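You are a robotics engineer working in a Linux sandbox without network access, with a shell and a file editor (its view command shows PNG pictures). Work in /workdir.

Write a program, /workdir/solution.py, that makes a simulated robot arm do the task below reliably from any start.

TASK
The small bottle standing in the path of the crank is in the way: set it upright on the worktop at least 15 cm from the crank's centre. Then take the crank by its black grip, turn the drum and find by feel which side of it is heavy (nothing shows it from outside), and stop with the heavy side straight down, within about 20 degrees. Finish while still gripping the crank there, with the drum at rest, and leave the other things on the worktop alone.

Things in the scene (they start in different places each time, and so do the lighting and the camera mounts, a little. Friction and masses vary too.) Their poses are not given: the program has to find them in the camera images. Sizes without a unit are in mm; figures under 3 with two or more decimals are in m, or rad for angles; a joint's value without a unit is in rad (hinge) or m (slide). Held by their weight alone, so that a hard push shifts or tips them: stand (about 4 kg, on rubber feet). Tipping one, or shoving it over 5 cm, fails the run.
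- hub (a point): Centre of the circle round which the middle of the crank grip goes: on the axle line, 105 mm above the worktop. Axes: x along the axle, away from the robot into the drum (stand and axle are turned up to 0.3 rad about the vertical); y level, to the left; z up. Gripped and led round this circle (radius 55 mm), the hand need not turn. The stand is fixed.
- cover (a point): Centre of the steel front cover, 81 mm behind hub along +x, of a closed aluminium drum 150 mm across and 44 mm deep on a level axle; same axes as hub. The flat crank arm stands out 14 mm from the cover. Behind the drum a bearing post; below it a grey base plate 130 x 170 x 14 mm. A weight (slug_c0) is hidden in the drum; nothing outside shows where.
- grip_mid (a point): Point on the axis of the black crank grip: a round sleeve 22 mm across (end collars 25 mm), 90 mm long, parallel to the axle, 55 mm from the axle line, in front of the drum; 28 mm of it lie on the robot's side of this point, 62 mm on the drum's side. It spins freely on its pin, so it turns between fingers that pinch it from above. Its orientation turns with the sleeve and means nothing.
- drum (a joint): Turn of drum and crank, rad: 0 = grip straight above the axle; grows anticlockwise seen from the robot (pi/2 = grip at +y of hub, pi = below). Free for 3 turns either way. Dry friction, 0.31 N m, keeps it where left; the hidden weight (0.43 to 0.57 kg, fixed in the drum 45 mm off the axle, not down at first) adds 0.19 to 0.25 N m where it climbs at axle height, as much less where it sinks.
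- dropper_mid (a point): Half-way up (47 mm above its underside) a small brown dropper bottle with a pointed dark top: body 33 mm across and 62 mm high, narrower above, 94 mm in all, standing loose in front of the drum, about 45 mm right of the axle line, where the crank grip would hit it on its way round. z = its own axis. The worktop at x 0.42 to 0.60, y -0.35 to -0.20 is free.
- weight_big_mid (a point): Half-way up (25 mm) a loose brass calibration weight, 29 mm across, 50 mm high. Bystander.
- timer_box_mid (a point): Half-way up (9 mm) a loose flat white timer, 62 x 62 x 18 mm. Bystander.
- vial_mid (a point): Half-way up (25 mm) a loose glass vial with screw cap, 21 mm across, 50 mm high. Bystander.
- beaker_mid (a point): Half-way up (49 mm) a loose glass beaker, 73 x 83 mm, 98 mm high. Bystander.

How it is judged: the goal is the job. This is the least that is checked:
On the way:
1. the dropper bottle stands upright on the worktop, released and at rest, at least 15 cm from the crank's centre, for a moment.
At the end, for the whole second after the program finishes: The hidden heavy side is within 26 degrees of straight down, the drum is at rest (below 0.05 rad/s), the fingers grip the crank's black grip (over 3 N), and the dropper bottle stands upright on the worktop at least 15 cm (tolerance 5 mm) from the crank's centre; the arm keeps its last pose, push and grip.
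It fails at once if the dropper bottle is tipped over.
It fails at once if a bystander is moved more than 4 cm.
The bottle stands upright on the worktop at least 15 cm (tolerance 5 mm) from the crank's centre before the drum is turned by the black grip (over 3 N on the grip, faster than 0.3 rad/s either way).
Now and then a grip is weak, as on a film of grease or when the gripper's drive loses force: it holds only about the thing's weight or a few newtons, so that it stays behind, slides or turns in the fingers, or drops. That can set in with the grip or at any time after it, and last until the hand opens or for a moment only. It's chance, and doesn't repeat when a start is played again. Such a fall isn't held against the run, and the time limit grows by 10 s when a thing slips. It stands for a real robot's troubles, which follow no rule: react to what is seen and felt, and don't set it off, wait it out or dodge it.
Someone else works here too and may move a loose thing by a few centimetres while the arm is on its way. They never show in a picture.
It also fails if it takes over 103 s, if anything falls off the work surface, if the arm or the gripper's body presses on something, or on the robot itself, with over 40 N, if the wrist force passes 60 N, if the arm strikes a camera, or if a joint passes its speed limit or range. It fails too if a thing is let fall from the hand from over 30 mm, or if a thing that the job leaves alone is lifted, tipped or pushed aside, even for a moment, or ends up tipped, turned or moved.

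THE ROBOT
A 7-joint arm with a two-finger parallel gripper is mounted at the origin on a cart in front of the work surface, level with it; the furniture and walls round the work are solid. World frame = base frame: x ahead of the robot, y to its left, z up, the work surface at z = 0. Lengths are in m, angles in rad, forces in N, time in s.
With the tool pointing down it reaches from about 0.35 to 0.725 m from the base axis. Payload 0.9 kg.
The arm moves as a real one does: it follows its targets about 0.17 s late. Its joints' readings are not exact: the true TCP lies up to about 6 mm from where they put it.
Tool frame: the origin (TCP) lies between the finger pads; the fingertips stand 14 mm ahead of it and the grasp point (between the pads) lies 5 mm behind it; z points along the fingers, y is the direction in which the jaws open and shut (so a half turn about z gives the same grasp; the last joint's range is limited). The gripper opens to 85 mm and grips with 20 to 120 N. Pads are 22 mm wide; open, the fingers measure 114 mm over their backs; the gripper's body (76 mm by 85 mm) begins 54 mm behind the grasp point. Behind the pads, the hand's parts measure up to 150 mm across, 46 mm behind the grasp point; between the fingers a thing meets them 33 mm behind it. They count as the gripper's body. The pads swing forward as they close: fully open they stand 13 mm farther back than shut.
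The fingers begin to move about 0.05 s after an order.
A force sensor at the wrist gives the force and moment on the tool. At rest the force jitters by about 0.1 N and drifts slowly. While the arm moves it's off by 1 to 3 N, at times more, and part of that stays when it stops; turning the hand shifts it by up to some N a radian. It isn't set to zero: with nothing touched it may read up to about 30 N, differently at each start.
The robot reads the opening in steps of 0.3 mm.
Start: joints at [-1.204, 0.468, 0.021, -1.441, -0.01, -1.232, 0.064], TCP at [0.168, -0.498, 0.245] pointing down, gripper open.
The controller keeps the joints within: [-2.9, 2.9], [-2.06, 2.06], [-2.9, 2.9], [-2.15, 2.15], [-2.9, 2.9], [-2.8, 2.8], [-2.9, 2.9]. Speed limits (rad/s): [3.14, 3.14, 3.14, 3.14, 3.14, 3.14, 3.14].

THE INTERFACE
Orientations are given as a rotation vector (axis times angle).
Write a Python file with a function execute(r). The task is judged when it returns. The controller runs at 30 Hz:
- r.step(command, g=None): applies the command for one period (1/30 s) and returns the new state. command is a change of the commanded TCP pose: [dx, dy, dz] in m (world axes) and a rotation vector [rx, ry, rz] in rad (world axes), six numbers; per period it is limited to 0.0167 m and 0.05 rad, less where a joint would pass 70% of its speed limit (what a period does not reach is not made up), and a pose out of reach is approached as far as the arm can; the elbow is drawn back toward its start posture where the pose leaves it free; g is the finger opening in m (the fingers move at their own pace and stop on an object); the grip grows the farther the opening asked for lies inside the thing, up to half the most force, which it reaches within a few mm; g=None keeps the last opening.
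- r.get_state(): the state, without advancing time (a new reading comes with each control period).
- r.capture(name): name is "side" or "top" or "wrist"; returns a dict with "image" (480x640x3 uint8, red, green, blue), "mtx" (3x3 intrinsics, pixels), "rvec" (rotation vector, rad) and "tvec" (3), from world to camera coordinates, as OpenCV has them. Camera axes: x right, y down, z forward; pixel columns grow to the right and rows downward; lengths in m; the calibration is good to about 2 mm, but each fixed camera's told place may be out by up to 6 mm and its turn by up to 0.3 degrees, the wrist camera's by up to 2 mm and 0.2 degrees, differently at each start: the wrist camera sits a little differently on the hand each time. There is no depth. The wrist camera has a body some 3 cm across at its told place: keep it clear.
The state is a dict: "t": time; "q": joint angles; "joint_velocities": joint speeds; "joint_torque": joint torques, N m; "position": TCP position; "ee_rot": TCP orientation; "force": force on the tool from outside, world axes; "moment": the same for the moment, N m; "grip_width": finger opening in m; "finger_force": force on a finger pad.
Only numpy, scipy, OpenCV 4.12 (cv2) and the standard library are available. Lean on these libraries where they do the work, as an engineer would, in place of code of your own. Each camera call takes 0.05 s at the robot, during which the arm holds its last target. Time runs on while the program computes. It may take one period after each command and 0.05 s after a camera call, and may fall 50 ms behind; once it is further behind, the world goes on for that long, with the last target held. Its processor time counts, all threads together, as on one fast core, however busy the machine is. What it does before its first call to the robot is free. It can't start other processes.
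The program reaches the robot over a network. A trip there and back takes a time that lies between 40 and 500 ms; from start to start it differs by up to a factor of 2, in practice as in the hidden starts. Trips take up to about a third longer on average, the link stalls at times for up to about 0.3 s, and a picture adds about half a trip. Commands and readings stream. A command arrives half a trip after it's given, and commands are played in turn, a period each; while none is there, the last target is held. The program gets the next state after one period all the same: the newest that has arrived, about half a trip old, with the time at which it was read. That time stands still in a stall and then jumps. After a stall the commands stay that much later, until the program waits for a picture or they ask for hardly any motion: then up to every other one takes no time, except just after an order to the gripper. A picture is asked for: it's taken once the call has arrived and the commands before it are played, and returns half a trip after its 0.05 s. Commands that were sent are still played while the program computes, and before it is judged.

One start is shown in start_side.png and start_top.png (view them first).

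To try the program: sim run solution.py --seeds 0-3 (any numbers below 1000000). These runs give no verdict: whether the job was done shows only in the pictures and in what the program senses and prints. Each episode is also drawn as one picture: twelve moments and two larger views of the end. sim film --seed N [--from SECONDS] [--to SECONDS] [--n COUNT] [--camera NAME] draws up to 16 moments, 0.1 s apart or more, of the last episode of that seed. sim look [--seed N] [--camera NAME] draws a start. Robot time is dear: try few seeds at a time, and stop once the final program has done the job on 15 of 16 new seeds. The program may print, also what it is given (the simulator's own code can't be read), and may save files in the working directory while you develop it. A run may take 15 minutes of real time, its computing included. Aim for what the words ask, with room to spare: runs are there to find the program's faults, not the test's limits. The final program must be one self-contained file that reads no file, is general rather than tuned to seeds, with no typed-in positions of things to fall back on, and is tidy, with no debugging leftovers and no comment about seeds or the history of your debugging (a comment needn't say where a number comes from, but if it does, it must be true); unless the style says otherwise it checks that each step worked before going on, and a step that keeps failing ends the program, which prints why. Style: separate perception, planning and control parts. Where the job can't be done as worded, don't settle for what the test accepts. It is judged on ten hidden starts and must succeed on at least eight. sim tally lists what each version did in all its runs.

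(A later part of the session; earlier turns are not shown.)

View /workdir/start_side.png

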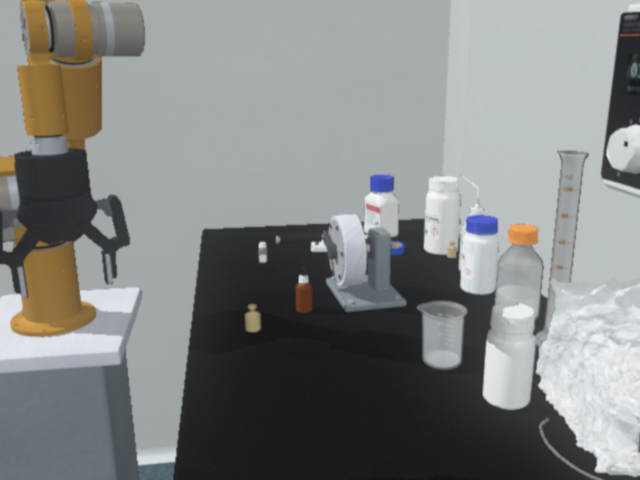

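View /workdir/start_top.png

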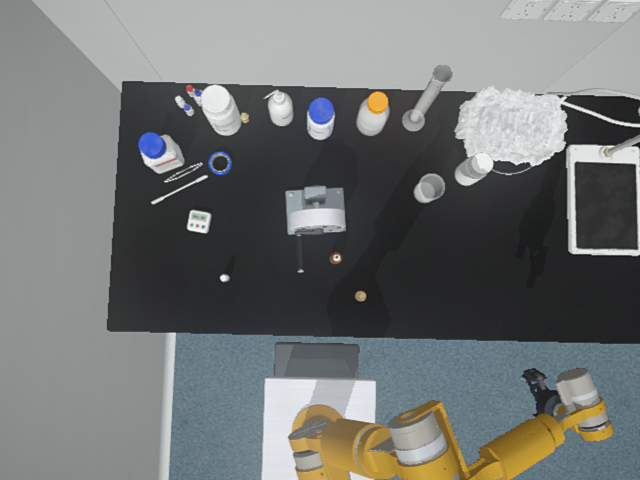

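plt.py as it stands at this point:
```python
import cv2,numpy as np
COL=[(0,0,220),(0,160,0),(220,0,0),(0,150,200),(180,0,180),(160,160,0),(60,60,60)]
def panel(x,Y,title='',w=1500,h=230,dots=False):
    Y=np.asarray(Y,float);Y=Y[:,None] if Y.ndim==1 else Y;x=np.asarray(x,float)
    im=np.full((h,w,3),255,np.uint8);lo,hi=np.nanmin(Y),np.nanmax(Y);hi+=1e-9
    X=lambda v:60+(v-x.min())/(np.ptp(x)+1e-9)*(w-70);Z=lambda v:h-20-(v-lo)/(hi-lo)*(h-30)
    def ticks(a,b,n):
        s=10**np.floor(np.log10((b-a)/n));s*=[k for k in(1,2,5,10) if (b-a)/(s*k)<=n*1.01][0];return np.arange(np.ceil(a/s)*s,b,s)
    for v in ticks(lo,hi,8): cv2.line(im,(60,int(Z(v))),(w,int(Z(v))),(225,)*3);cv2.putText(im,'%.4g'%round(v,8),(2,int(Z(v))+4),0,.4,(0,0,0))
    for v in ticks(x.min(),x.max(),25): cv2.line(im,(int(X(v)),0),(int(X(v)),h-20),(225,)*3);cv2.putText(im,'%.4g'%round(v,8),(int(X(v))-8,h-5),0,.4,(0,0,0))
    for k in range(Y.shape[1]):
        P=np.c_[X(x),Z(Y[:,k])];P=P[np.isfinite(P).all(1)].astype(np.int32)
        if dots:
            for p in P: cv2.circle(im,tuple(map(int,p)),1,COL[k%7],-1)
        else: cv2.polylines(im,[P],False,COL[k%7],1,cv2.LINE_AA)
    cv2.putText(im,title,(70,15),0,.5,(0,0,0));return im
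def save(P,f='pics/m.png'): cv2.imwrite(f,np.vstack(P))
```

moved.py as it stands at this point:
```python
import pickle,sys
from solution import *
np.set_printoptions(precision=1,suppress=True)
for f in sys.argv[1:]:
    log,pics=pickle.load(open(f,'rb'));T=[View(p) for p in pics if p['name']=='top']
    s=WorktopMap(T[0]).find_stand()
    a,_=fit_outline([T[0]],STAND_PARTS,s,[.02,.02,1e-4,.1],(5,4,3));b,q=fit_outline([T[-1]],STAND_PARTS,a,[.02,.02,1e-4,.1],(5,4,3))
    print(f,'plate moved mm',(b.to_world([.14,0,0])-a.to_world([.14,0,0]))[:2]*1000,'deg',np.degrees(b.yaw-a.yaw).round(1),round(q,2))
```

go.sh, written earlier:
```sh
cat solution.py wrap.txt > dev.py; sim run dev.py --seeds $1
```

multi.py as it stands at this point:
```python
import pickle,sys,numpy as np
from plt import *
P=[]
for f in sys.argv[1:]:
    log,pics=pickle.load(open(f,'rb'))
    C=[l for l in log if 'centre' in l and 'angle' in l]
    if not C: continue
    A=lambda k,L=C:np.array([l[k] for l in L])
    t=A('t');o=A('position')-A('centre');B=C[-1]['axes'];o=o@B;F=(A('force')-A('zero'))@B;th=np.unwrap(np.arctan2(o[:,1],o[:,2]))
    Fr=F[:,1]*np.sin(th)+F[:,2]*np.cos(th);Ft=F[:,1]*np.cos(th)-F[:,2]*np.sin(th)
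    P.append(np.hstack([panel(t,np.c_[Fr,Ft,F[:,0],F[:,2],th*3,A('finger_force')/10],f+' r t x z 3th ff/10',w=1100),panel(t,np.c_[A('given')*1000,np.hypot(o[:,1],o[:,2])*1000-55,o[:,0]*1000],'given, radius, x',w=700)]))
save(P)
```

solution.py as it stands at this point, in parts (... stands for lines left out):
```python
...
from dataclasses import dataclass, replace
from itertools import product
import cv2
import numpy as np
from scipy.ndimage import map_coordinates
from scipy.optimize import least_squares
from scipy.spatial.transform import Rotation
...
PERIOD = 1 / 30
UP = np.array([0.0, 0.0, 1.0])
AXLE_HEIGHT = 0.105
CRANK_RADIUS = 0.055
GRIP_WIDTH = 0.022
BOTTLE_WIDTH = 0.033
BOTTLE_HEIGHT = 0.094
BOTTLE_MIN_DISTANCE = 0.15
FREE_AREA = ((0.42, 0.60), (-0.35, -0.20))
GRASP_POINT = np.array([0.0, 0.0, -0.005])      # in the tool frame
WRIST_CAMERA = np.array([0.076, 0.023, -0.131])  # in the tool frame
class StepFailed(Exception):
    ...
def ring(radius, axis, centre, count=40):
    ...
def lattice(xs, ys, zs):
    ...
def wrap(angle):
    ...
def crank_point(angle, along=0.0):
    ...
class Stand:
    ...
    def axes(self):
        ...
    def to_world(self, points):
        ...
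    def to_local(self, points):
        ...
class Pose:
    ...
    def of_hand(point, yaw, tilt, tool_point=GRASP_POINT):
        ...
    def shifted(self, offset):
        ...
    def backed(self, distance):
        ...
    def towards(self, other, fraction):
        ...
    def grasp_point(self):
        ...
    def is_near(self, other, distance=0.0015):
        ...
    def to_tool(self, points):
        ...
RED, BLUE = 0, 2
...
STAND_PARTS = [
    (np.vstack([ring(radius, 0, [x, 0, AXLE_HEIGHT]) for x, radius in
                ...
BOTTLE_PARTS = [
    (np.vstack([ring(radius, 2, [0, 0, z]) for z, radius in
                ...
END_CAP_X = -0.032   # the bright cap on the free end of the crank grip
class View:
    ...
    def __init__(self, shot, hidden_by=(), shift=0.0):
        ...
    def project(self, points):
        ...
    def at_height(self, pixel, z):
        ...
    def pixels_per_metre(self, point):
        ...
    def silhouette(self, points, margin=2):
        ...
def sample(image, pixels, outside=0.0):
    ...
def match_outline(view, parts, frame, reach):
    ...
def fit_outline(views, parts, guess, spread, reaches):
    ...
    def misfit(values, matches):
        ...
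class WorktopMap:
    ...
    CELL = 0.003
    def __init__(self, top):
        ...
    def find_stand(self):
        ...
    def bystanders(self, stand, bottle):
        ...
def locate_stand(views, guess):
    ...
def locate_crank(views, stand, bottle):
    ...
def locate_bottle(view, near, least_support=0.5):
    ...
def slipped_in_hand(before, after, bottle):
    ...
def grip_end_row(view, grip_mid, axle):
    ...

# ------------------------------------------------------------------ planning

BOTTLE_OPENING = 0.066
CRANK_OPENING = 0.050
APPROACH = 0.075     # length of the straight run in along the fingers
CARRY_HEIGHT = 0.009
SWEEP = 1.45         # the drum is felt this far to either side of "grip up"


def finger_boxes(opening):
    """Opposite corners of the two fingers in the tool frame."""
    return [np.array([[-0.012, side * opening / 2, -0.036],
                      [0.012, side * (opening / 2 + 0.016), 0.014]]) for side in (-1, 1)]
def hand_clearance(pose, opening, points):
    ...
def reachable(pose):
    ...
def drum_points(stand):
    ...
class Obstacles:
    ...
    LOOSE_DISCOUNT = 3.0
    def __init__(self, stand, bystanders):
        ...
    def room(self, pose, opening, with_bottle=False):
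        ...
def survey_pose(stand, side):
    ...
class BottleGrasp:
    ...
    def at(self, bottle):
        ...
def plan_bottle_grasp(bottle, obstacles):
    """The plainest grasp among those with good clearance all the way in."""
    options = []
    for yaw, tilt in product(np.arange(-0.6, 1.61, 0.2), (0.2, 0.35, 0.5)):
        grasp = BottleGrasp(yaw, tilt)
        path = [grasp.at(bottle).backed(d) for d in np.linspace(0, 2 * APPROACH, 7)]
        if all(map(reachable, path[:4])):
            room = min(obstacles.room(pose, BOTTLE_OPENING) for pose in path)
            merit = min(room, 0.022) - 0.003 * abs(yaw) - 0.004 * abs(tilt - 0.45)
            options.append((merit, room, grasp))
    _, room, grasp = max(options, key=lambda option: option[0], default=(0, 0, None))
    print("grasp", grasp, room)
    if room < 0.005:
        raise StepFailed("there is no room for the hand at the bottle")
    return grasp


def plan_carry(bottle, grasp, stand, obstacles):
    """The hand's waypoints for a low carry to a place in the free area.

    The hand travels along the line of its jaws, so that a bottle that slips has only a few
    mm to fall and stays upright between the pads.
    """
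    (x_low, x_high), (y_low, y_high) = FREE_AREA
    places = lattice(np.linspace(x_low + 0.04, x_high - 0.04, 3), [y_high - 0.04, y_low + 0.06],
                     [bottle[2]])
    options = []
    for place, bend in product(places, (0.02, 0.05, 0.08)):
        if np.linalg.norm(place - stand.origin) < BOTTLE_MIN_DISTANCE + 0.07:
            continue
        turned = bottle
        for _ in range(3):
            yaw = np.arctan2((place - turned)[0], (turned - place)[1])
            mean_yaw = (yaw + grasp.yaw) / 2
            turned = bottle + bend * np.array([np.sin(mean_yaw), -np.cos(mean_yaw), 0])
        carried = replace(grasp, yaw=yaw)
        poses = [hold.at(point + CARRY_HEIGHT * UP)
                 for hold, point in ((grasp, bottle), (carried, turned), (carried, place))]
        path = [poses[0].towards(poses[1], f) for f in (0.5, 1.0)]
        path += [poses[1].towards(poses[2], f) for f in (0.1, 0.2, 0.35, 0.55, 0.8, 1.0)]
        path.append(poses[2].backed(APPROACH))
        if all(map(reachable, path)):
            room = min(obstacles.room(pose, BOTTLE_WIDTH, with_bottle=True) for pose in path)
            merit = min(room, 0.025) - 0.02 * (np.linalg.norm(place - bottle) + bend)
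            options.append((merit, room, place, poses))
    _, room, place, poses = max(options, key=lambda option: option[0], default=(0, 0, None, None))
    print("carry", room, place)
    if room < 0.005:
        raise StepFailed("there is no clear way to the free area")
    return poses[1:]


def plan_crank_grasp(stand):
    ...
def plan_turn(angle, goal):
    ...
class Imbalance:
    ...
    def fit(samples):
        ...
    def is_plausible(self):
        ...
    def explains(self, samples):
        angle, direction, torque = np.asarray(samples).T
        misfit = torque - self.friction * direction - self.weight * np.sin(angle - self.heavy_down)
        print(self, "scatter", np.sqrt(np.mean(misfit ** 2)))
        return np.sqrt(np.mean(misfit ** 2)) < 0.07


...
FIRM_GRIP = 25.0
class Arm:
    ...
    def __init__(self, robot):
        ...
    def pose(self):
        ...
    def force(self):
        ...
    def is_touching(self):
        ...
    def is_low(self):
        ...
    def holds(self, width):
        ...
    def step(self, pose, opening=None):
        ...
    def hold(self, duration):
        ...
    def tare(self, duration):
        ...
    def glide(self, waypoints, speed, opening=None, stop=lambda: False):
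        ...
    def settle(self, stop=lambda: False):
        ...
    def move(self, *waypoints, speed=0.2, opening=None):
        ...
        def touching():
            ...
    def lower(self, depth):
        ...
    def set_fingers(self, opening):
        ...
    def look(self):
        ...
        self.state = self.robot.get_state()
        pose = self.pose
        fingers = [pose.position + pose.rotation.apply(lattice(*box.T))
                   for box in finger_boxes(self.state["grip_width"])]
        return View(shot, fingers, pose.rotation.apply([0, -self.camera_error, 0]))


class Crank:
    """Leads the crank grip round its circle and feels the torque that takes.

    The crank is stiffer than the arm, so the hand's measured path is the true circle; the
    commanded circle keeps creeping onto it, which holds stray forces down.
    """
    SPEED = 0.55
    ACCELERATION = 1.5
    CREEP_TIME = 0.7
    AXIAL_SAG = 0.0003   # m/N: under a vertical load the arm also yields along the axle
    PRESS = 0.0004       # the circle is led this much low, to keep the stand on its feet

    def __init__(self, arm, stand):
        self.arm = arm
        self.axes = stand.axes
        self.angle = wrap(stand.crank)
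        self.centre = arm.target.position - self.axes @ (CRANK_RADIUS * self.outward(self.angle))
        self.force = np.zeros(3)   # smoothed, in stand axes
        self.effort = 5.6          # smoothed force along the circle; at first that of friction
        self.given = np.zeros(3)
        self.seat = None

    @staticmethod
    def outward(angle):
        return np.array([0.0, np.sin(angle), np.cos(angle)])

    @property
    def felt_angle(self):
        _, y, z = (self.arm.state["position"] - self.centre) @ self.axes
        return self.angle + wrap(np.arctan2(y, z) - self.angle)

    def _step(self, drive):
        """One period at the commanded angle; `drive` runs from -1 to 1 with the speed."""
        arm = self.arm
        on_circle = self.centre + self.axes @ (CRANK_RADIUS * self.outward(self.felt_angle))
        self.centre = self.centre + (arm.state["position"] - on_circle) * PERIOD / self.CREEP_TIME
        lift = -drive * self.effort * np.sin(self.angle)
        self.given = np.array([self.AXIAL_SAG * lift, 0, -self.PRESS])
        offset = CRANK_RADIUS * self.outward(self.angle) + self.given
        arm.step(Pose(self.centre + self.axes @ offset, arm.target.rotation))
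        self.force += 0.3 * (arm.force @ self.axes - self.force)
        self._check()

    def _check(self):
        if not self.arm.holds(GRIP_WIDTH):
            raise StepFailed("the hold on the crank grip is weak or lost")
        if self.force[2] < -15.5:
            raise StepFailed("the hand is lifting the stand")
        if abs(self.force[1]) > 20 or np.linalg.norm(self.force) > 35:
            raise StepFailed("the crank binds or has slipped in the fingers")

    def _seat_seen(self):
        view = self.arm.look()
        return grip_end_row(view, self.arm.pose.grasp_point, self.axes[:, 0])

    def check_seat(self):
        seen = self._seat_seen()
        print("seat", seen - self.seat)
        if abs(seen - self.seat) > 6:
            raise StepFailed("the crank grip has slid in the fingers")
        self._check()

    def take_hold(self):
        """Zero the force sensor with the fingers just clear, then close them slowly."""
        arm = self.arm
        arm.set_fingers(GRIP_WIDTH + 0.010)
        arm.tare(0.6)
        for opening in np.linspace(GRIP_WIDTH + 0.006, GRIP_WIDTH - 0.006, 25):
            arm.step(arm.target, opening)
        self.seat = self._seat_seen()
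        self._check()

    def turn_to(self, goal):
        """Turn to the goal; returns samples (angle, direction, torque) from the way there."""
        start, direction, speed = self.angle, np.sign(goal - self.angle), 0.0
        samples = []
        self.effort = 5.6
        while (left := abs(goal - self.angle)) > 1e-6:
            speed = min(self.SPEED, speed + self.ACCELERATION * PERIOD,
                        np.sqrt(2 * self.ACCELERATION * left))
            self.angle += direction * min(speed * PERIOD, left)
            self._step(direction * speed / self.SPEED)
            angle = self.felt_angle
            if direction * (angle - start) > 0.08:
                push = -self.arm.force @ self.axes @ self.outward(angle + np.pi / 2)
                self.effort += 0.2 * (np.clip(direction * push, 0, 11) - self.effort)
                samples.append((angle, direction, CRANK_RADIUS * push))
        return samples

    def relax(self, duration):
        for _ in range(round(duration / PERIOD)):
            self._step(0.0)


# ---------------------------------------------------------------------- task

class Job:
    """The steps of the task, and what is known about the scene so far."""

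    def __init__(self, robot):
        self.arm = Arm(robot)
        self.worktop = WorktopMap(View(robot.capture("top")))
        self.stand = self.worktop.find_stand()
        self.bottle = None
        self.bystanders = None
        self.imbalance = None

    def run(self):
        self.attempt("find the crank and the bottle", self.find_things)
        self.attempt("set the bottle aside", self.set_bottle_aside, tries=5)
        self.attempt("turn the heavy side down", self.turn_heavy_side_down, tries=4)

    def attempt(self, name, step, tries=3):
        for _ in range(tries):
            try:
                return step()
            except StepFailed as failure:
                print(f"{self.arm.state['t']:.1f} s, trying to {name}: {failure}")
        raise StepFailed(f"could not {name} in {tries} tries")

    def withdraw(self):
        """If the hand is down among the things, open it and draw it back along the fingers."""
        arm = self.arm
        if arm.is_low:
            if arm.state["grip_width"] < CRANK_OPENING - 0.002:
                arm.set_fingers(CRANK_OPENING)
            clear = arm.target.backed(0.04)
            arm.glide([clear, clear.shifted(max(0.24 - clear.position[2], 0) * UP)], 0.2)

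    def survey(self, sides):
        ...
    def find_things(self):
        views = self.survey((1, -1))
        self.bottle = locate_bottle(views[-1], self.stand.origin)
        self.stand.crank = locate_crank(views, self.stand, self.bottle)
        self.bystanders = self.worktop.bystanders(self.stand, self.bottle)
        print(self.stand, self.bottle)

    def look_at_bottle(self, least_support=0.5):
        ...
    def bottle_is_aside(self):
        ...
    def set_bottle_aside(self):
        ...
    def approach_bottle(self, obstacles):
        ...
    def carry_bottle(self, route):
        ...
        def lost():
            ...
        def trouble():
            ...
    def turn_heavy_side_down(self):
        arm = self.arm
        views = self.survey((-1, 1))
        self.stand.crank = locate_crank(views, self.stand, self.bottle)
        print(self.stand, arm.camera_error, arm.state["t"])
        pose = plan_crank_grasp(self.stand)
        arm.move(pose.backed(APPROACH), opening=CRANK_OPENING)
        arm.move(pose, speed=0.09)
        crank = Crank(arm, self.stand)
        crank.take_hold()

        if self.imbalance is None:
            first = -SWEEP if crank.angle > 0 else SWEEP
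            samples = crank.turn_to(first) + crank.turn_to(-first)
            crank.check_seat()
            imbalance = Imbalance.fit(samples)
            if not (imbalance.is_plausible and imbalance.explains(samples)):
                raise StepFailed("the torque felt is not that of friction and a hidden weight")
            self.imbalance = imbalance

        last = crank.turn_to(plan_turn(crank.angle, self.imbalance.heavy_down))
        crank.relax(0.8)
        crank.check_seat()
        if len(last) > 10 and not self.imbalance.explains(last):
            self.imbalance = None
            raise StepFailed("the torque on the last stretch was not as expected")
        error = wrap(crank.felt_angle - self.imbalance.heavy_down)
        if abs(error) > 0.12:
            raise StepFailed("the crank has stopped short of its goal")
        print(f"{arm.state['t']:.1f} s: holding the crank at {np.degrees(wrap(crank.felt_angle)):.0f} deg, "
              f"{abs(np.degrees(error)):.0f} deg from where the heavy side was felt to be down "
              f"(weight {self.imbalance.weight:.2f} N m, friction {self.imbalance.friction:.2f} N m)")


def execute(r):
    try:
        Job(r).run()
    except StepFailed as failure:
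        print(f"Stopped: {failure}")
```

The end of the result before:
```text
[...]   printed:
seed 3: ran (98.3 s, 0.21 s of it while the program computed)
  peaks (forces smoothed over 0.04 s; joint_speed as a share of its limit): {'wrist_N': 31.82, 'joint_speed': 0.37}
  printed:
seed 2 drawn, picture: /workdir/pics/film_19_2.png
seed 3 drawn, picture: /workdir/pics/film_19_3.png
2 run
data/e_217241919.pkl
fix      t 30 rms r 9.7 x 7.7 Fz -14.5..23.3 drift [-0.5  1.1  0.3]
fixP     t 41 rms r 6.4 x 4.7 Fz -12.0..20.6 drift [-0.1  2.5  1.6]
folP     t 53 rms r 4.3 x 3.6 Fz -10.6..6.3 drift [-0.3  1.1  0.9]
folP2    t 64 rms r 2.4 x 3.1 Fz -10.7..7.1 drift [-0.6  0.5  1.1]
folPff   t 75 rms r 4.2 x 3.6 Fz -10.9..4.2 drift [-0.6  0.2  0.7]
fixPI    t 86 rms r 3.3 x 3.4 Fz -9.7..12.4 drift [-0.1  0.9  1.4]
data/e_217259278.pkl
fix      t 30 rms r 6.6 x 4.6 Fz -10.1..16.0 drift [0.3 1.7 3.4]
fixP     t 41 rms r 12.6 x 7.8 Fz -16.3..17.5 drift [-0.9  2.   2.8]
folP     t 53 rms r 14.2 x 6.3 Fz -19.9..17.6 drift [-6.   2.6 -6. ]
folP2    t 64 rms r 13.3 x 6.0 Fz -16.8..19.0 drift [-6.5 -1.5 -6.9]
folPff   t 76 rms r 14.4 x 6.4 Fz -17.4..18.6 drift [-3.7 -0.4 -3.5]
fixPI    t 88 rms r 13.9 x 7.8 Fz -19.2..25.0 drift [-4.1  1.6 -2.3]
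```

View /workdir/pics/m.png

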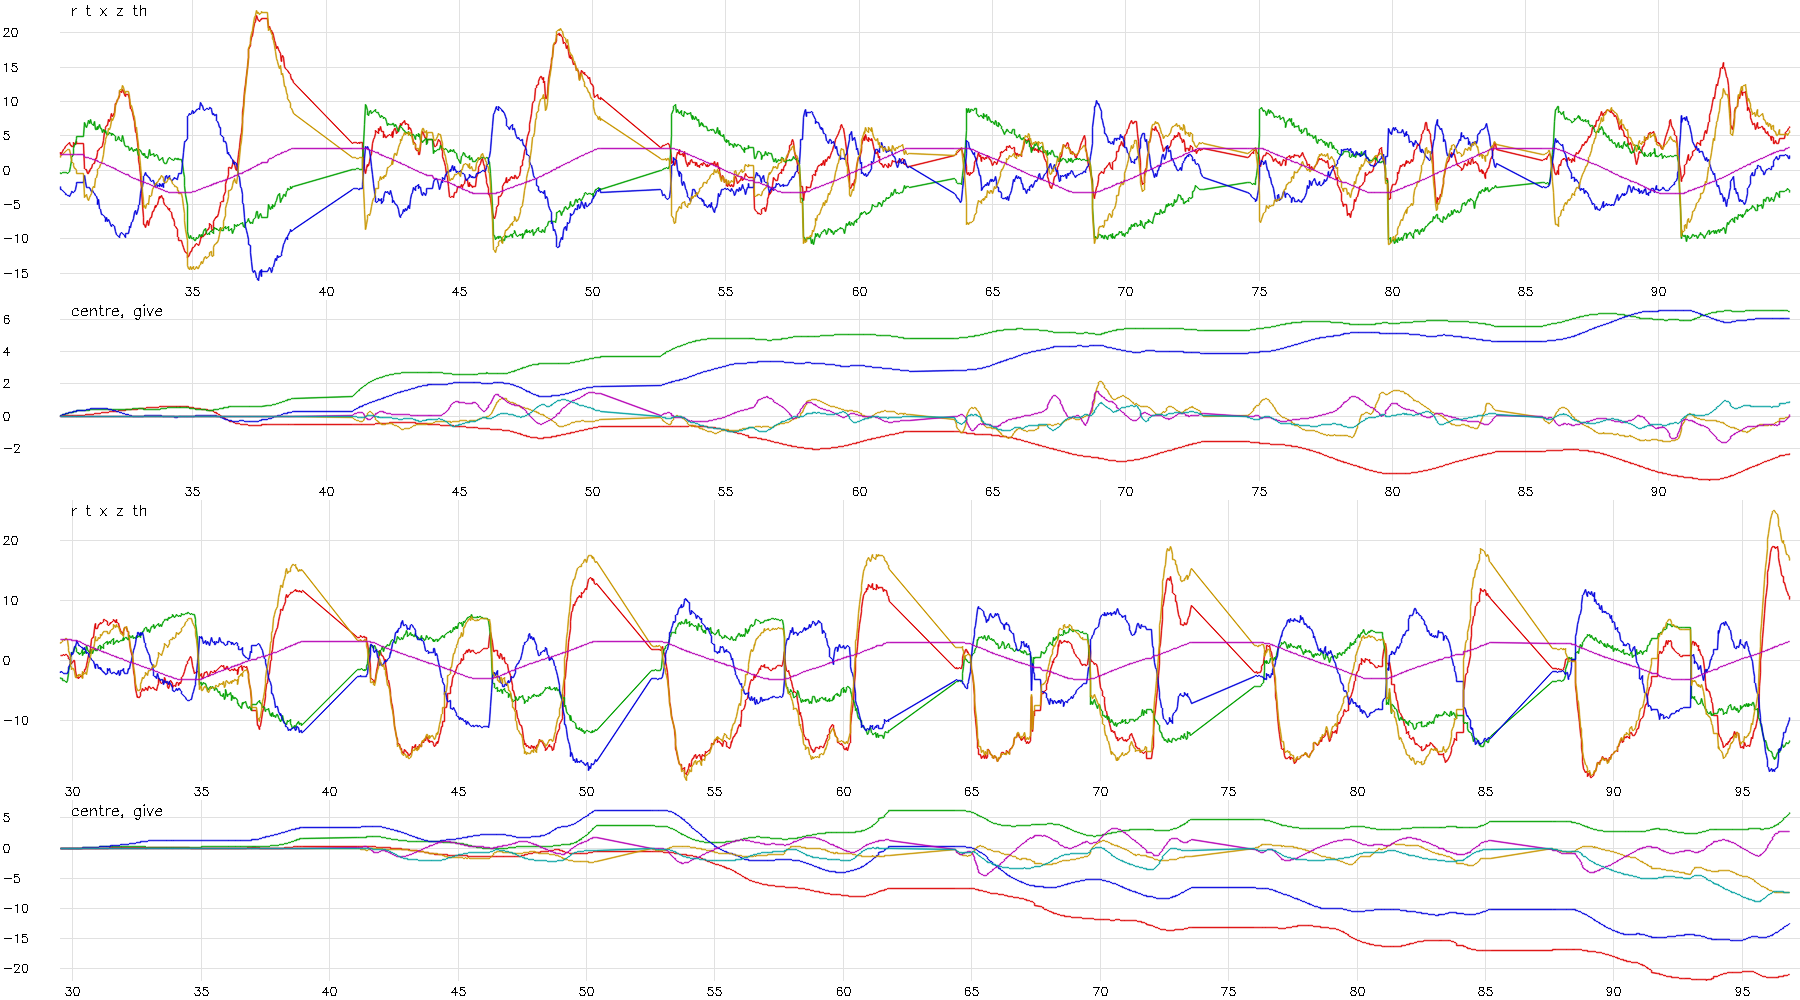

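```bash
cd /workdir; cat > an14.py <<'E'
import pickle,glob,numpy as np
from plt import *
np.set_printoptions(precision=2,suppress=True)
log,pics=pickle.load(open(sorted(glob.glob('data/p1*'))[1],'rb'));A=lambda k:np.array([l[k] for l in log])
t=A('t');k=t>10.8;i0=np.flatnonzero(A('tag')=='h0')[-1];b=A('position')[i0]-A('cmd')[i0];print(b*1e3)
o=(A('position')-b-[.47,.055,.30])*1e3
save([panel(t[k],np.c_[o[:,0],np.hypot(o[:,1],o[:,2])-55,o[:,2]/30,o[:,1]/30][k],'x r z y',h=400)])
for f in sorted(glob.glob('data/r_*'))[-7:]:
    log,pics=pickle.load(open(f,'rb'));A=lambda k:np.array([l[k] for l in log]);t=A('t');cmd=log[0]['position']+np.cumsum(A('c')[:,:3],0)
    print(f,[round(float(1e3*(p['s']['position']-cmd[min(np.searchsorted(t,p['s']['t']),len(t))-1])[2]),1) for p in pics[1:12]])
E
python3 an14.py
```

View /workdir/pics/m.png

```text
[3.6  0.15 2.71]
data/r_216785574.pkl [0.6, 0.4, 0.5, 0.7, 0.8, 0.1, -0.1, 1.4, -0.2, 0.3, 5.1]
data/r_216788425.pkl [0.4, 0.2, 2.1, 2.2, 2.3, 1.6, 2.2, 2.3, 1.8, 1.7, 2.1]
data/r_216796048.pkl [0.4, 0.4, 0.3, 0.5, 0.5, 0.5, 0.4, 0.5, 0.0, 0.5, 0.6]
data/r_216839582.pkl [0.5, 0.4, 0.1, 0.3, 0.7, -0.1, 0.2, 0.7, 0.2, -0.0, -0.1]
data/r_217053619.pkl [0.5, 0.4, 0.1, 0.4, 0.7, 0.2, -0.0, -0.1, 0.5, 0.5, 1.5]
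data/r_217065482.pkl [0.4, 0.3, 1.2, 1.3, 1.6, 1.0, 0.4, 1.2, 1.4, 1.4, 1.3]
data/r_217094161.pkl [0.4, 0.4, 0.4, 0.5, 0.5, 0.2, 0.1, 1.0, -0.1, 0.5, 6.7]
```

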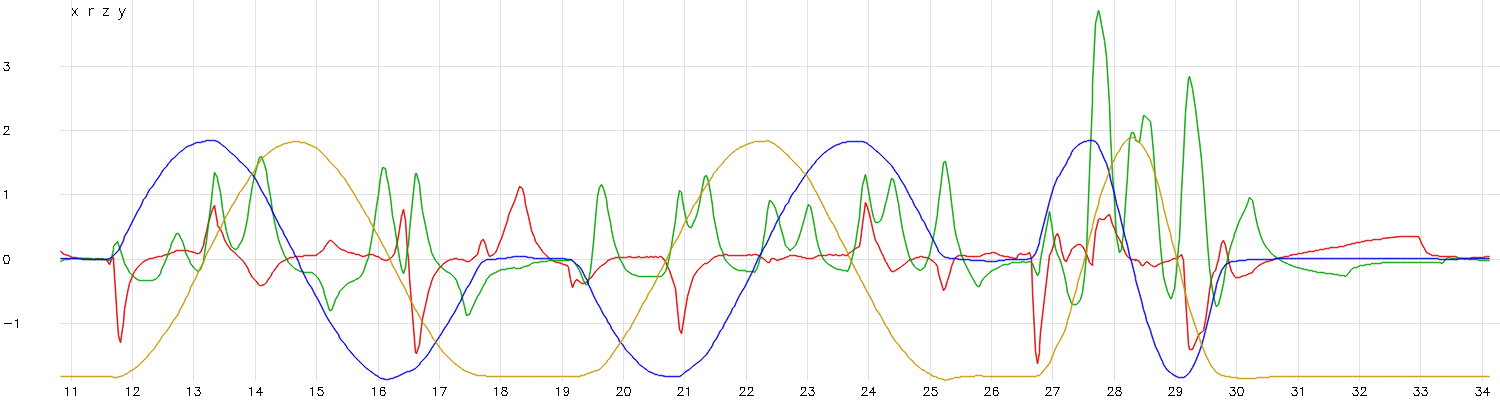

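```bash
cd /workdir; python3 - <<'E'
s=open('solution.py').read()
a=s.index("class Crank:");b=s.index("# ---------------------------------------------------------------------- task")
s=s[:a]+'''class Crank:
    """Leads the crank grip round its circle and feels the torque that takes.

    The joint servos push ever harder against any lasting position error, and the stand is
    only held by its weight. So the commanded circle follows the path the crank makes the
    hand take, and also yields in proportion to the force that does not turn the drum.
    """
    SPEED = 0.55
    ACCELERATION = 1.5
    PRESS = 7.0   # downward load that keeps the stand on its feet
    STIFF_YIELD, SOFT_YIELD = 0.00009, 0.00035          # m/N, along and across the forearm
    CENTRE_DRIFT = np.diag([0.0015, 0.0003]) ** 2       # m^2/s: the stand may slide, but not rise
    PATH_NOISE = 0.004 ** 2                             # m^2, per reading

    def __init__(self, arm, stand):
        self.arm = arm
        self.axes = stand.axes
        self.angle = wrap(stand.crank)
        self.centre = None         # like the forces below, in the stand's axes
        self.centre_variance = np.eye(2) * 0.0012 ** 2
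        self.force = np.zeros(3)
        self.stray_force = np.zeros(3)
        self.seat = None
        bearing = stand.origin * [1, 1, 0] / np.linalg.norm(stand.origin[:2])
        forearm = (0.6 * bearing - 0.8 * UP) @ self.axes
        self.compliance = (self.SOFT_YIELD * np.eye(3)
                           + (self.STIFF_YIELD - self.SOFT_YIELD) * np.outer(forearm, forearm))

    @staticmethod
    def outward(angle):
        return np.array([0.0, np.sin(angle), np.cos(angle)])

    @property
    def offset(self):
        return self.arm.state["position"] @ self.axes - self.centre

    @property
    def felt_angle(self):
        return self.angle + wrap(np.arctan2(*self.offset[1:]) - self.angle)

    def _track_centre(self):
        """Kalman filter across the axle, plain smoothing along it."""
        offset, radial = self.offset, self.outward(self.felt_angle)[1:]
        variance = self.centre_variance + self.CENTRE_DRIFT * PERIOD
        gain = variance @ radial / (radial @ variance @ radial + self.PATH_NOISE)
        self.centre_variance = variance - np.outer(gain, radial @ variance)
        self.centre += np.r_[offset[0] * PERIOD / 0.7, gain * (offset[1:] @ radial - CRANK_RADIUS)]

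    def _step(self):
        arm = self.arm
        self._track_centre()
        force = arm.force @ self.axes
        along = self.outward(self.felt_angle + np.pi / 2)
        stray = force - self.PRESS * UP
        self.force += 0.3 * (force - self.force)
        self.stray_force += 0.2 * (stray - (stray @ along) * along - self.stray_force)
        self.given = self.compliance @ self.stray_force
        point = self.centre + CRANK_RADIUS * self.outward(self.angle) + self.given
        arm.step(Pose(self.axes @ point, arm.target.rotation))
        self._check()

    def _check(self):
        if not self.arm.holds(GRIP_WIDTH):
            raise StepFailed("the hold on the crank grip is weak or lost")
        if self.force[2] < -15.5:
            raise StepFailed("the hand is lifting the stand")
        if abs(self.force[1]) > 20 or np.linalg.norm(self.force) > 35:
            raise StepFailed("the crank binds or has slipped in the fingers")

    def _seat_seen(self):
        view = self.arm.look()
        return grip_end_row(view, self.arm.pose.grasp_point, self.axes[:, 0])

    def check_seat(self):
        seen = self._seat_seen()
        print("seat", seen - self.seat)
        if abs(seen - self.seat) > 6:
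            raise StepFailed("the crank grip has slid in the fingers")
        self._check()

    def take_hold(self):
        """Zero the force sensor with the fingers just clear, then close them slowly."""
        arm = self.arm
        arm.set_fingers(GRIP_WIDTH + 0.010)
        arm.hold(0.3)
        arm.tare(0.5)
        arm.target = Pose(arm.pose.position, arm.target.rotation)   # shed any leftover offset
        for opening in np.linspace(GRIP_WIDTH + 0.006, GRIP_WIDTH - 0.006, 20):
            arm.step(arm.target, opening)
        self.seat = self._seat_seen()
        self.centre = arm.pose.position @ self.axes - CRANK_RADIUS * self.outward(self.angle)
        self._check()

    def turn_to(self, goal):
        """Turn to the goal; returns samples (angle, direction, torque) from the way there."""
        direction, speed = np.sign(goal - self.angle), 0.0
        samples, rearmost = [], np.inf
        while (left := abs(goal - self.angle)) > 1e-6:
            speed = min(self.SPEED, speed + self.ACCELERATION * PERIOD,
                        np.sqrt(2 * self.ACCELERATION * left))
            self.angle += direction * min(speed * PERIOD, left)
            self._step()
            angle = self.felt_angle
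            rearmost = min(rearmost, direction * angle)
            if direction * angle > rearmost + 0.06:   # readings come late: wait for the motion
                push = -self.arm.force @ self.axes @ self.outward(angle + np.pi / 2)
                samples.append((angle, direction, CRANK_RADIUS * push))
        return samples

    def come_to_rest(self):
        """Stay at the commanded angle until the crank has stopped."""
        angles = []
        while len(angles) < 24 or np.ptp(angles[-10:]) > 0.006:
            if len(angles) * PERIOD > 3.0:
                raise StepFailed("the crank does not come to rest")
            self._step()
            angles.append(self.felt_angle)

    def stop_pushing(self):
        """Command the very pose the hand is in, so that the servos build up no more force."""
        self.arm.step(Pose(self.arm.pose.position, self.arm.target.rotation))


'''+s[b:]
a=s.index("        if self.imbalance is None:\n            first");b=s.index("def execute(")
s=s[:a]+'''        if not self.samples:
            self.feel_drum(crank)
        self.stop_at_heavy_down(crank)

    def feel_drum(self, crank):
        """Swing over the top and back: friction changes sign between the two, the weight doesn't."""
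        first = -SWEEP if crank.angle > 0 else SWEEP
        samples = crank.turn_to(first) + crank.turn_to(-first)
        crank.come_to_rest()
        crank.check_seat()
        imbalance = Imbalance.fit(samples)
        if not (imbalance.is_plausible and imbalance.explains(samples)):
            raise StepFailed("the torque felt is not that of friction and a hidden weight")
        self.samples = samples

    def stop_at_heavy_down(self, crank):
        """Turn to where the heavy side should be down, refining that by the feel on the way."""
        imbalance, felt = Imbalance.fit(self.samples), []
        goal = plan_turn(crank.angle, imbalance.heavy_down)
        for _ in range(4):
            felt += crank.turn_to(goal)
            crank.come_to_rest()
            imbalance = Imbalance.fit(self.samples + felt)
            error = wrap(crank.felt_angle - imbalance.heavy_down)
            if abs(error) < 0.08:
                break
            goal = crank.angle - error
        crank.stop_pushing()
        crank.check_seat()
        if len(felt) > 10 and not imbalance.explains(felt):
            self.samples = []
            raise StepFailed("the torque on the last stretch was not as expected")
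        if abs(error) > 0.15:
            raise StepFailed("the crank does not stop at its goal")
        print(f"{self.arm.state['t']:.1f} s: holding the crank at "
              f"{np.degrees(wrap(crank.felt_angle)):.0f} deg, {abs(np.degrees(error)):.0f} deg from "
              f"where the heavy side is felt to be down (weight {imbalance.weight:.2f} N m, "
              f"friction {imbalance.friction:.2f} N m)")


'''+s[b:]
s=s.replace("        self.imbalance = None\n\n    def run","        self.samples = []   # of the torque round the drum, once they have proved sound\n\n    def run").replace("SWEEP = 1.45 ","SWEEP = 1.25 ")
s=s.replace('''print(self, "scatter", np.sqrt(np.mean(misfit ** 2)))''','''print("fit %.3f %.3f %.1f scatter %.3f" % (self.friction, self.weight, np.degrees(self.heavy_down), np.sqrt(np.mean(misfit ** 2))))''')
s=s.replace('print(self.stand, self.bottle)','print("found", self.stand.origin.round(4), "%.3f %.3f" % (self.stand.yaw, self.stand.crank), self.stand.to_local(self.bottle).round(4))').replace('print(self.stand, arm.camera_error, arm.state["t"])','print("again", self.stand.origin.round(4), "%.3f %.3f cam %.4f t %.1f" % (self.stand.yaw, self.stand.crank, arm.camera_error, arm.state["t"]))').replace('print("grasp", grasp, room)','print("grasp %.1f %.2f room %.3f" % (grasp.yaw, grasp.tilt, room))').replace('print("carry", room, place)','print("carry %.3f" % room, place[:2])')
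open('solution.py','w').write(s)
E
sed -i 's/o.seat is not None:/hasattr(o,"given"):/; s/centre=o.centre.copy()/centre=o.axes@o.centre/' wrap.txt
python3 - <<'E'
s=open('/workdir/multi.py').read()
s=s.replace("np.c_[A('given')*1000,np.hypot(o[:,1],o[:,2])*1000-55,o[:,0]*1000],'given, radius, x'","np.c_[(A('centre')-C[0]['centre'])@B*1000,np.hypot(o[:,1],o[:,2])*1000-55],'centre, radius'")
open('/workdir/multi.py','w').write(s)
E
sh go.sh 2-5 | cut -c1-170; python3 moved.py $(ls -tr data/r_*|tail -4); python3 multi.py $(ls -tr data/r_*|tail -4)
```

View /workdir/pics/m.png

```text
seed 2: ran (51.18 s, 0.23 s of it while the program computed)
  peaks (forces smoothed over 0.04 s; joint_speed as a share of its limit): {'wrist_N': 14.57, 'joint_speed': 0.55}
  printed:
    found [ 0.5088  0.0438 -0.0026] -0.249 0.768 [-0.0027 -0.0412 -0.    ]
    grasp 0.6 0.35 room 0.025
    carry 0.024 [ 0.51 -0.24]
    in hand 1.0 [0 0]
    again [ 0.5092  0.0434 -0.0023] -0.254 0.759 cam -0.0006 t 25.4
    seat 0
    fit 0.321 0.233 -162.7 scatter 0.023
    seat 0
    fit 0.322 0.240 -164.7 scatter 0.022
    49.4 s: holding the crank at -161 deg, 4 deg from where the heavy side is felt to be down (weight 0.24 N m, friction 0.32 N m)
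    data/r_217385186.pkl
seed 3: ran (47.09 s, 0.3 s of it while the program computed)
  peaks (forces smoothed over 0.04 s; joint_speed as a share of its limit): {'wrist_N': 18.51, 'joint_speed': 0.37}
  printed:
    found [4.891e-01 1.100e-03 1.000e-04] 0.054 1.134 [-0.0117 -0.045  -0.    ]
    grasp 0.8 0.20 room 0.020
    carry 0.022 [ 0.56 -0.24]
    in hand 1.0 [0 0]
    again [4.892e-01 2.000e-04 6.000e-04] 0.053 1.152 cam -0.0009 t 25.0
    seat 0
    fit 0.313 0.231 -31.4 scatter 0.021
    seat 0
    fit 0.313 0.231 -31.4 scatter 0.020
    45.2 s: holding the crank at -29 deg, 2 deg from where the heavy side is felt to be down (weight 0.23 N m, friction 0.31 N m)
    data/r_217381428.pkl
seed 4: ran (54.72 s, 0.28 s of it while the program computed)
  peaks (forces smoothed over 0.04 s; joint_speed as a share of its limit): {'wrist_N': 14.24, 'joint_speed': 0.59}
  printed:
    found [ 0.5719  0.0848 -0.0038] -0.250 1.318 [-0.0027 -0.0469 -0.    ]
    grasp 0.2 0.50 room 0.024
    carry 0.026 [ 0.56 -0.24]
    in hand 1.0 [0 0]
    again [ 0.5715  0.084  -0.0037] -0.249 1.309 cam -0.0008 t 28.3
    seat -1
    fit 0.320 0.237 -136.5 scatter 0.017
    seat -1
    fit 0.319 0.239 -138.1 scatter 0.021
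    52.9 s: holding the crank at -136 deg, 2 deg from where the heavy side is felt to be down (weight 0.24 N m, friction 0.32 N m)
    data/r_217385543.pkl
seed 5: ran (46.11 s, 0.32 s of it while the program computed)
  peaks (forces smoothed over 0.04 s; joint_speed as a share of its limit): {'wrist_N': 16.0, 'joint_speed': 0.65}
  printed:
    found [ 0.5586  0.1257 -0.0029] -0.125 0.576 [-0.014  -0.0455 -0.    ]
    grasp 0.4 0.50 room 0.028
    carry 0.028 [ 0.56 -0.24]
    in hand 1.0 [0 0]
    again [ 0.5593  0.1256 -0.0028] -0.127 0.576 cam -0.0003 t 26.9
    seat 0
    fit 0.318 0.216 117.1 scatter 0.019
    seat 0
    fit 0.318 0.217 117.9 scatter 0.020
    44.4 s: holding the crank at 117 deg, 1 deg from where the heavy side is felt to be down (weight 0.22 N m, friction 0.32 N m)
    data/r_217381402.pkl
seed 2 drawn, picture: /workdir/pics/film_23_2.png
seed 3 drawn, picture: /workdir/pics/film_23_3.png
seed 4 drawn, picture: /workdir/pics/film_23_4.png
seed 5 drawn, picture: /workdir/pics/film_23_5.png
4 run
data/r_217381402.pkl plate moved mm [-0.7  0.1] deg 0.5 0.94
data/r_217381428.pkl plate moved mm [-0.6  1.4] deg -0.9 1.0
data/r_217385186.pkl plate moved mm [-1.5  1. ] deg 0.2 0.96
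data/r_217385543.pkl plate moved mm [0.3 0.6] deg -1.1 1.0
```

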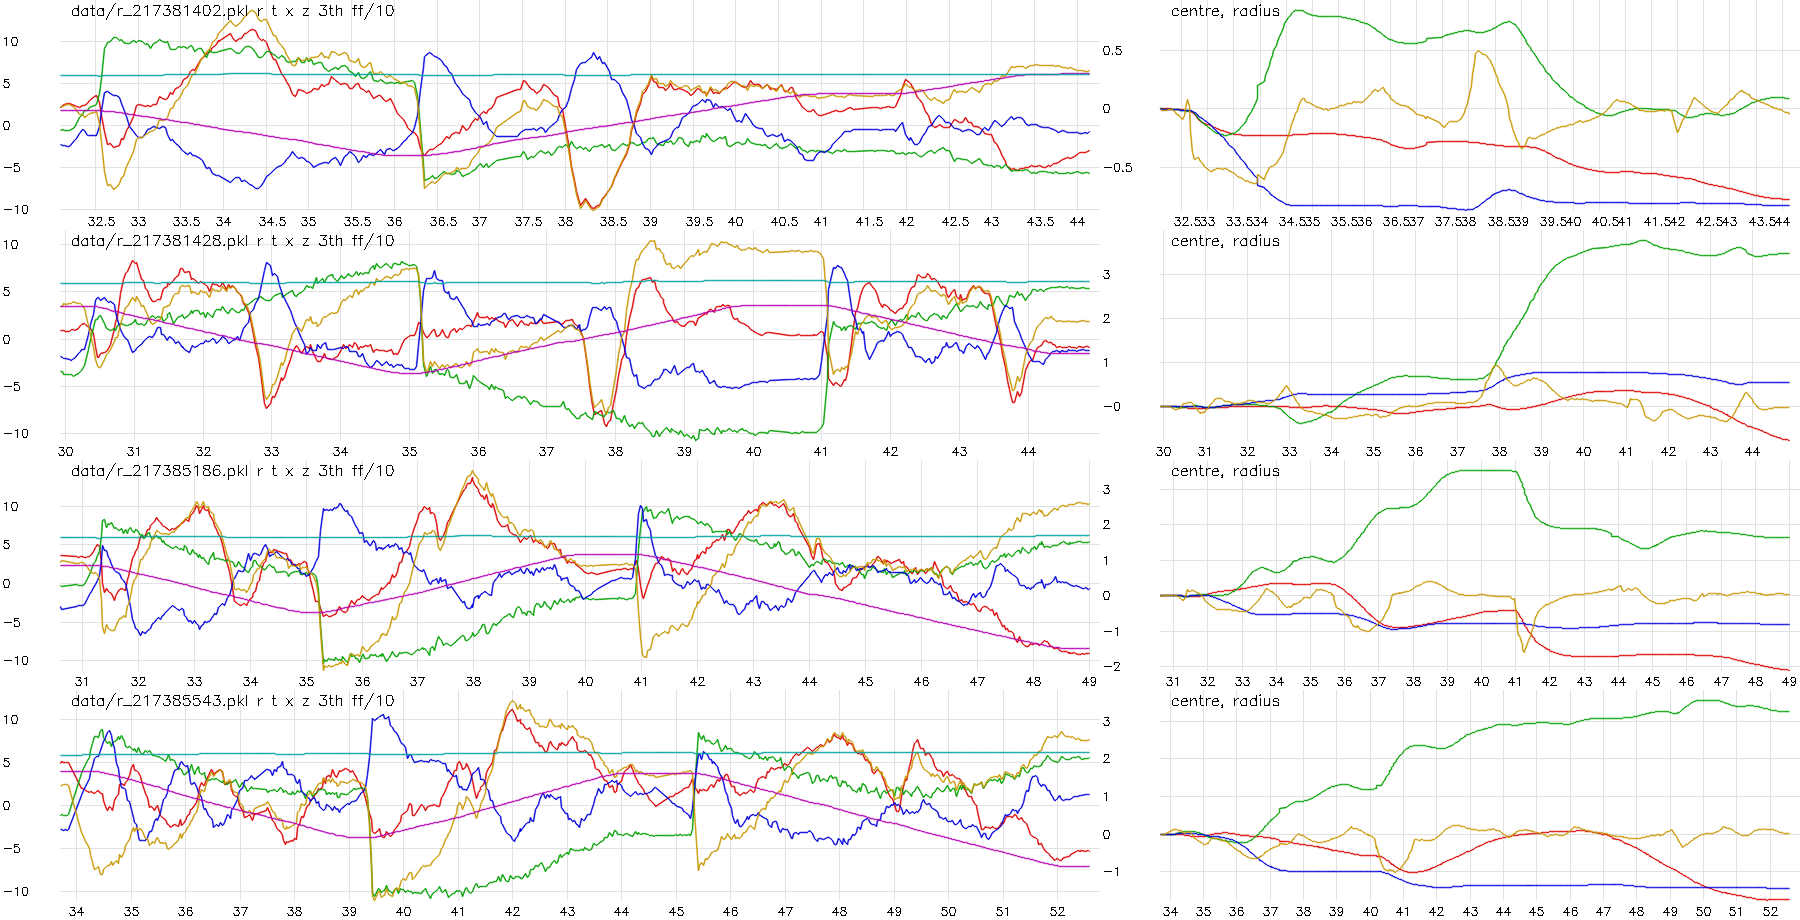

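```bash
cd /workdir; sh go.sh 6-13 | grep -v "drawn\|printed" | cut -c1-150; python3 moved.py $(ls -tr data/r_*|tail -8)
```

```text
seed 6: ran (47.61 s, 0.41 s of it while the program computed)
  peaks (forces smoothed over 0.04 s; joint_speed as a share of its limit): {'wrist_N': 12.7, 'joint_speed': 0.6}
    found [ 0.5298  0.0337 -0.    ] -0.070 1.126 [ 0.0055 -0.0416 -0.    ]
    grasp 0.6 0.50 room 0.029
    carry 0.025 [ 0.56 -0.24]
    in hand 1.0 [0 0]
    again [5.299e-01 3.360e-02 1.000e-04] -0.070 1.143 cam -0.0001 t 24.9
    seat 0
    fit 0.321 0.197 -32.3 scatter 0.021
    seat 0
    fit 0.320 0.200 -32.0 scatter 0.018
    45.8 s: holding the crank at -31 deg, 1 deg from where the heavy side is felt to be down (weight 0.20 N m, friction 0.32 N m)
    data/r_217455956.pkl
seed 7: ran (52.77 s, 0.23 s of it while the program computed)
  peaks (forces smoothed over 0.04 s; joint_speed as a share of its limit): {'wrist_N': 14.48, 'joint_speed': 0.66}
    found [ 0.5405  0.1484 -0.0025] -0.164 1.248 [-0.0093 -0.0388 -0.    ]
    grasp 0.6 0.50 room 0.038
    carry 0.028 [ 0.56 -0.24]
    in hand 1.0 [0 0]
    again [ 0.5403  0.1469 -0.0025] -0.163 1.274 cam -0.0013 t 28.1
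    seat 0
    fit 0.321 0.215 -114.6 scatter 0.021
    seat 0
    fit 0.320 0.217 -116.2 scatter 0.020
    51.0 s: holding the crank at -115 deg, 2 deg from where the heavy side is felt to be down (weight 0.22 N m, friction 0.32 N m)
    data/r_217462601.pkl
seed 8: ran (56.74 s, 0.38 s of it while the program computed)
  peaks (forces smoothed over 0.04 s; joint_speed as a share of its limit): {'wrist_N': 19.65, 'joint_speed': 0.59}
    found [ 0.5125  0.128  -0.0012] 0.175 0.611 [ 0.0031 -0.0454 -0.    ]
    grasp 0.8 0.50 room 0.026
    carry 0.032 [ 0.56 -0.24]
    13.7 s, trying to set the bottle aside: the grip on the bottle is weak
    grasp 0.8 0.50 room 0.025
    carry 0.032 [ 0.56 -0.24]
    in hand 1.0 [0 0]
    again [ 0.5131  0.1266 -0.0007] 0.176 0.611 cam -0.0015 t 32.3
    seat 0
    fit 0.316 0.221 -120.3 scatter 0.021
    seat 1
    fit 0.321 0.216 -121.6 scatter 0.020
    54.8 s: holding the crank at -121 deg, 1 deg from where the heavy side is felt to be down (weight 0.22 N m, friction 0.32 N m)
    data/r_217469352.pkl
seed 9: ran (29.22 s, 0.31 s of it while the program computed)
  peaks (forces smoothed over 0.04 s; joint_speed as a share of its limit): {'wrist_N': 7.84, 'joint_speed': 0.39}
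    found [ 0.5623 -0.0031 -0.0007] 0.172 0.524 [ 0.0004 -0.0374 -0.    ]
    grasp 1.0 0.50 room 0.026
    carry 0.023 [ 0.56 -0.29]
    12.3 s, trying to set the bottle aside: the bottle does not look upright (17%)
    grasp 0.8 0.50 room 0.022
    carry 0.024 [ 0.56 -0.24]
    in hand 1.0 [0 0]
    26.7 s, trying to set the bottle aside: the bottle is not to be seen
    26.9 s, trying to set the bottle aside: the bottle is not to be seen
    27.1 s, trying to set the bottle aside: the bottle is not to be seen
    27.4 s, trying to set the bottle aside: the bottle is not to be seen
    Stopped: could not set the bottle aside in 5 tries
    data/r_217440989.pkl
seed 10: ran (45.02 s, 0.23 s of it while the program computed)
  peaks (forces smoothed over 0.04 s; joint_speed as a share of its limit): {'wrist_N': 14.6, 'joint_speed': 0.62}
    found [ 0.57    0.0251 -0.0029] -0.206 0.899 [-0.0043 -0.0501 -0.    ]
    grasp 0.2 0.50 room 0.022
    carry 0.032 [ 0.56 -0.24]
    in hand 1.0 [0 0]
    again [ 0.5697  0.0232 -0.0028] -0.206 0.899 cam -0.0020 t 25.2
    seat 0
    fit 0.323 0.238 127.4 scatter 0.019
    seat 0
    fit 0.322 0.239 128.1 scatter 0.023
    43.2 s: holding the crank at 127 deg, 1 deg from where the heavy side is felt to be down (weight 0.24 N m, friction 0.32 N m)
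    data/r_217494323.pkl
seed 11: ran (54.91 s, 0.32 s of it while the program computed)
  peaks (forces smoothed over 0.04 s; joint_speed as a share of its limit): {'wrist_N': 18.26, 'joint_speed': 0.63}
    found [ 0.4978  0.0855 -0.0027] -0.292 1.449 [-0.0114 -0.0391  0.    ]
    grasp 0.6 0.35 room 0.030
    carry 0.024 [ 0.56 -0.24]
    in hand 1.0 [0 0]
    again [ 0.4979  0.0851 -0.0025] -0.291 1.466 cam -0.0002 t 27.4
    seat 0
    fit 0.326 0.222 -154.9 scatter 0.027
    seat 0
    fit 0.320 0.223 -153.4 scatter 0.021
    52.9 s: holding the crank at -154 deg, 1 deg from where the heavy side is felt to be down (weight 0.22 N m, friction 0.32 N m)
    data/r_217519530.pkl
seed 12: ran (49.17 s, 0.38 s of it while the program computed)
  peaks (forces smoothed over 0.04 s; joint_speed as a share of its limit): {'wrist_N': 12.93, 'joint_speed': 0.55}
    found [ 0.5079  0.1606 -0.0006] -0.193 1.318 [-0.0065 -0.0489 -0.    ]
    grasp 0.4 0.35 room 0.028
    carry 0.029 [ 0.56 -0.24]
    in hand 1.0 [0 0]
    again [ 0.5076  0.1592 -0.0006] -0.190 1.353 cam -0.0009 t 26.6
    seat 0
    fit 0.321 0.183 146.5 scatter 0.021
    seat 0
    fit 0.319 0.186 147.1 scatter 0.018
    47.3 s: holding the crank at 148 deg, 0 deg from where the heavy side is felt to be down (weight 0.19 N m, friction 0.32 N m)
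    data/r_217518570.pkl
seed 13: ran (50.56 s, 0.21 s of it while the program computed)
  peaks (forces smoothed over 0.04 s; joint_speed as a share of its limit): {'wrist_N': 16.01, 'joint_speed': 0.64}
    found [ 0.5613  0.1363 -0.0012] -0.142 1.326 [-0.0131 -0.0378 -0.    ]
    grasp 0.4 0.50 room 0.025
    carry 0.025 [ 0.56 -0.24]
    in hand 1.0 [0 0]
    again [ 0.5613  0.1367 -0.001 ] -0.143 1.379 cam 0.0004 t 29.3
    seat 0
    fit 0.323 0.212 120.3 scatter 0.019
    seat 0
    fit 0.322 0.213 120.8 scatter 0.019
    48.7 s: holding the crank at 120 deg, 1 deg from where the heavy side is felt to be down (weight 0.21 N m, friction 0.32 N m)
    data/r_217527109.pkl
8 run
data/r_217440989.pkl plate moved mm [-0.1  0.1] deg -0.0 0.7
data/r_217455956.pkl plate moved mm [-0.6  0.5] deg -0.5 1.0
data/r_217462601.pkl plate moved mm [-0.5  0.5] deg -0.8 0.97
data/r_217469352.pkl plate moved mm [-3.1  0.9] deg -0.4 1.0
data/r_217494323.pkl plate moved mm [-0.8 -0.6] deg 0.9 0.97
data/r_217518570.pkl plate moved mm [0.8 0.2] deg -0.8 0.97
data/r_217519530.pkl plate moved mm [-1.3  1.5] deg -1.3 0.93
data/r_217527109.pkl plate moved mm [-0.7 -1.3] deg 0.6 0.97
```

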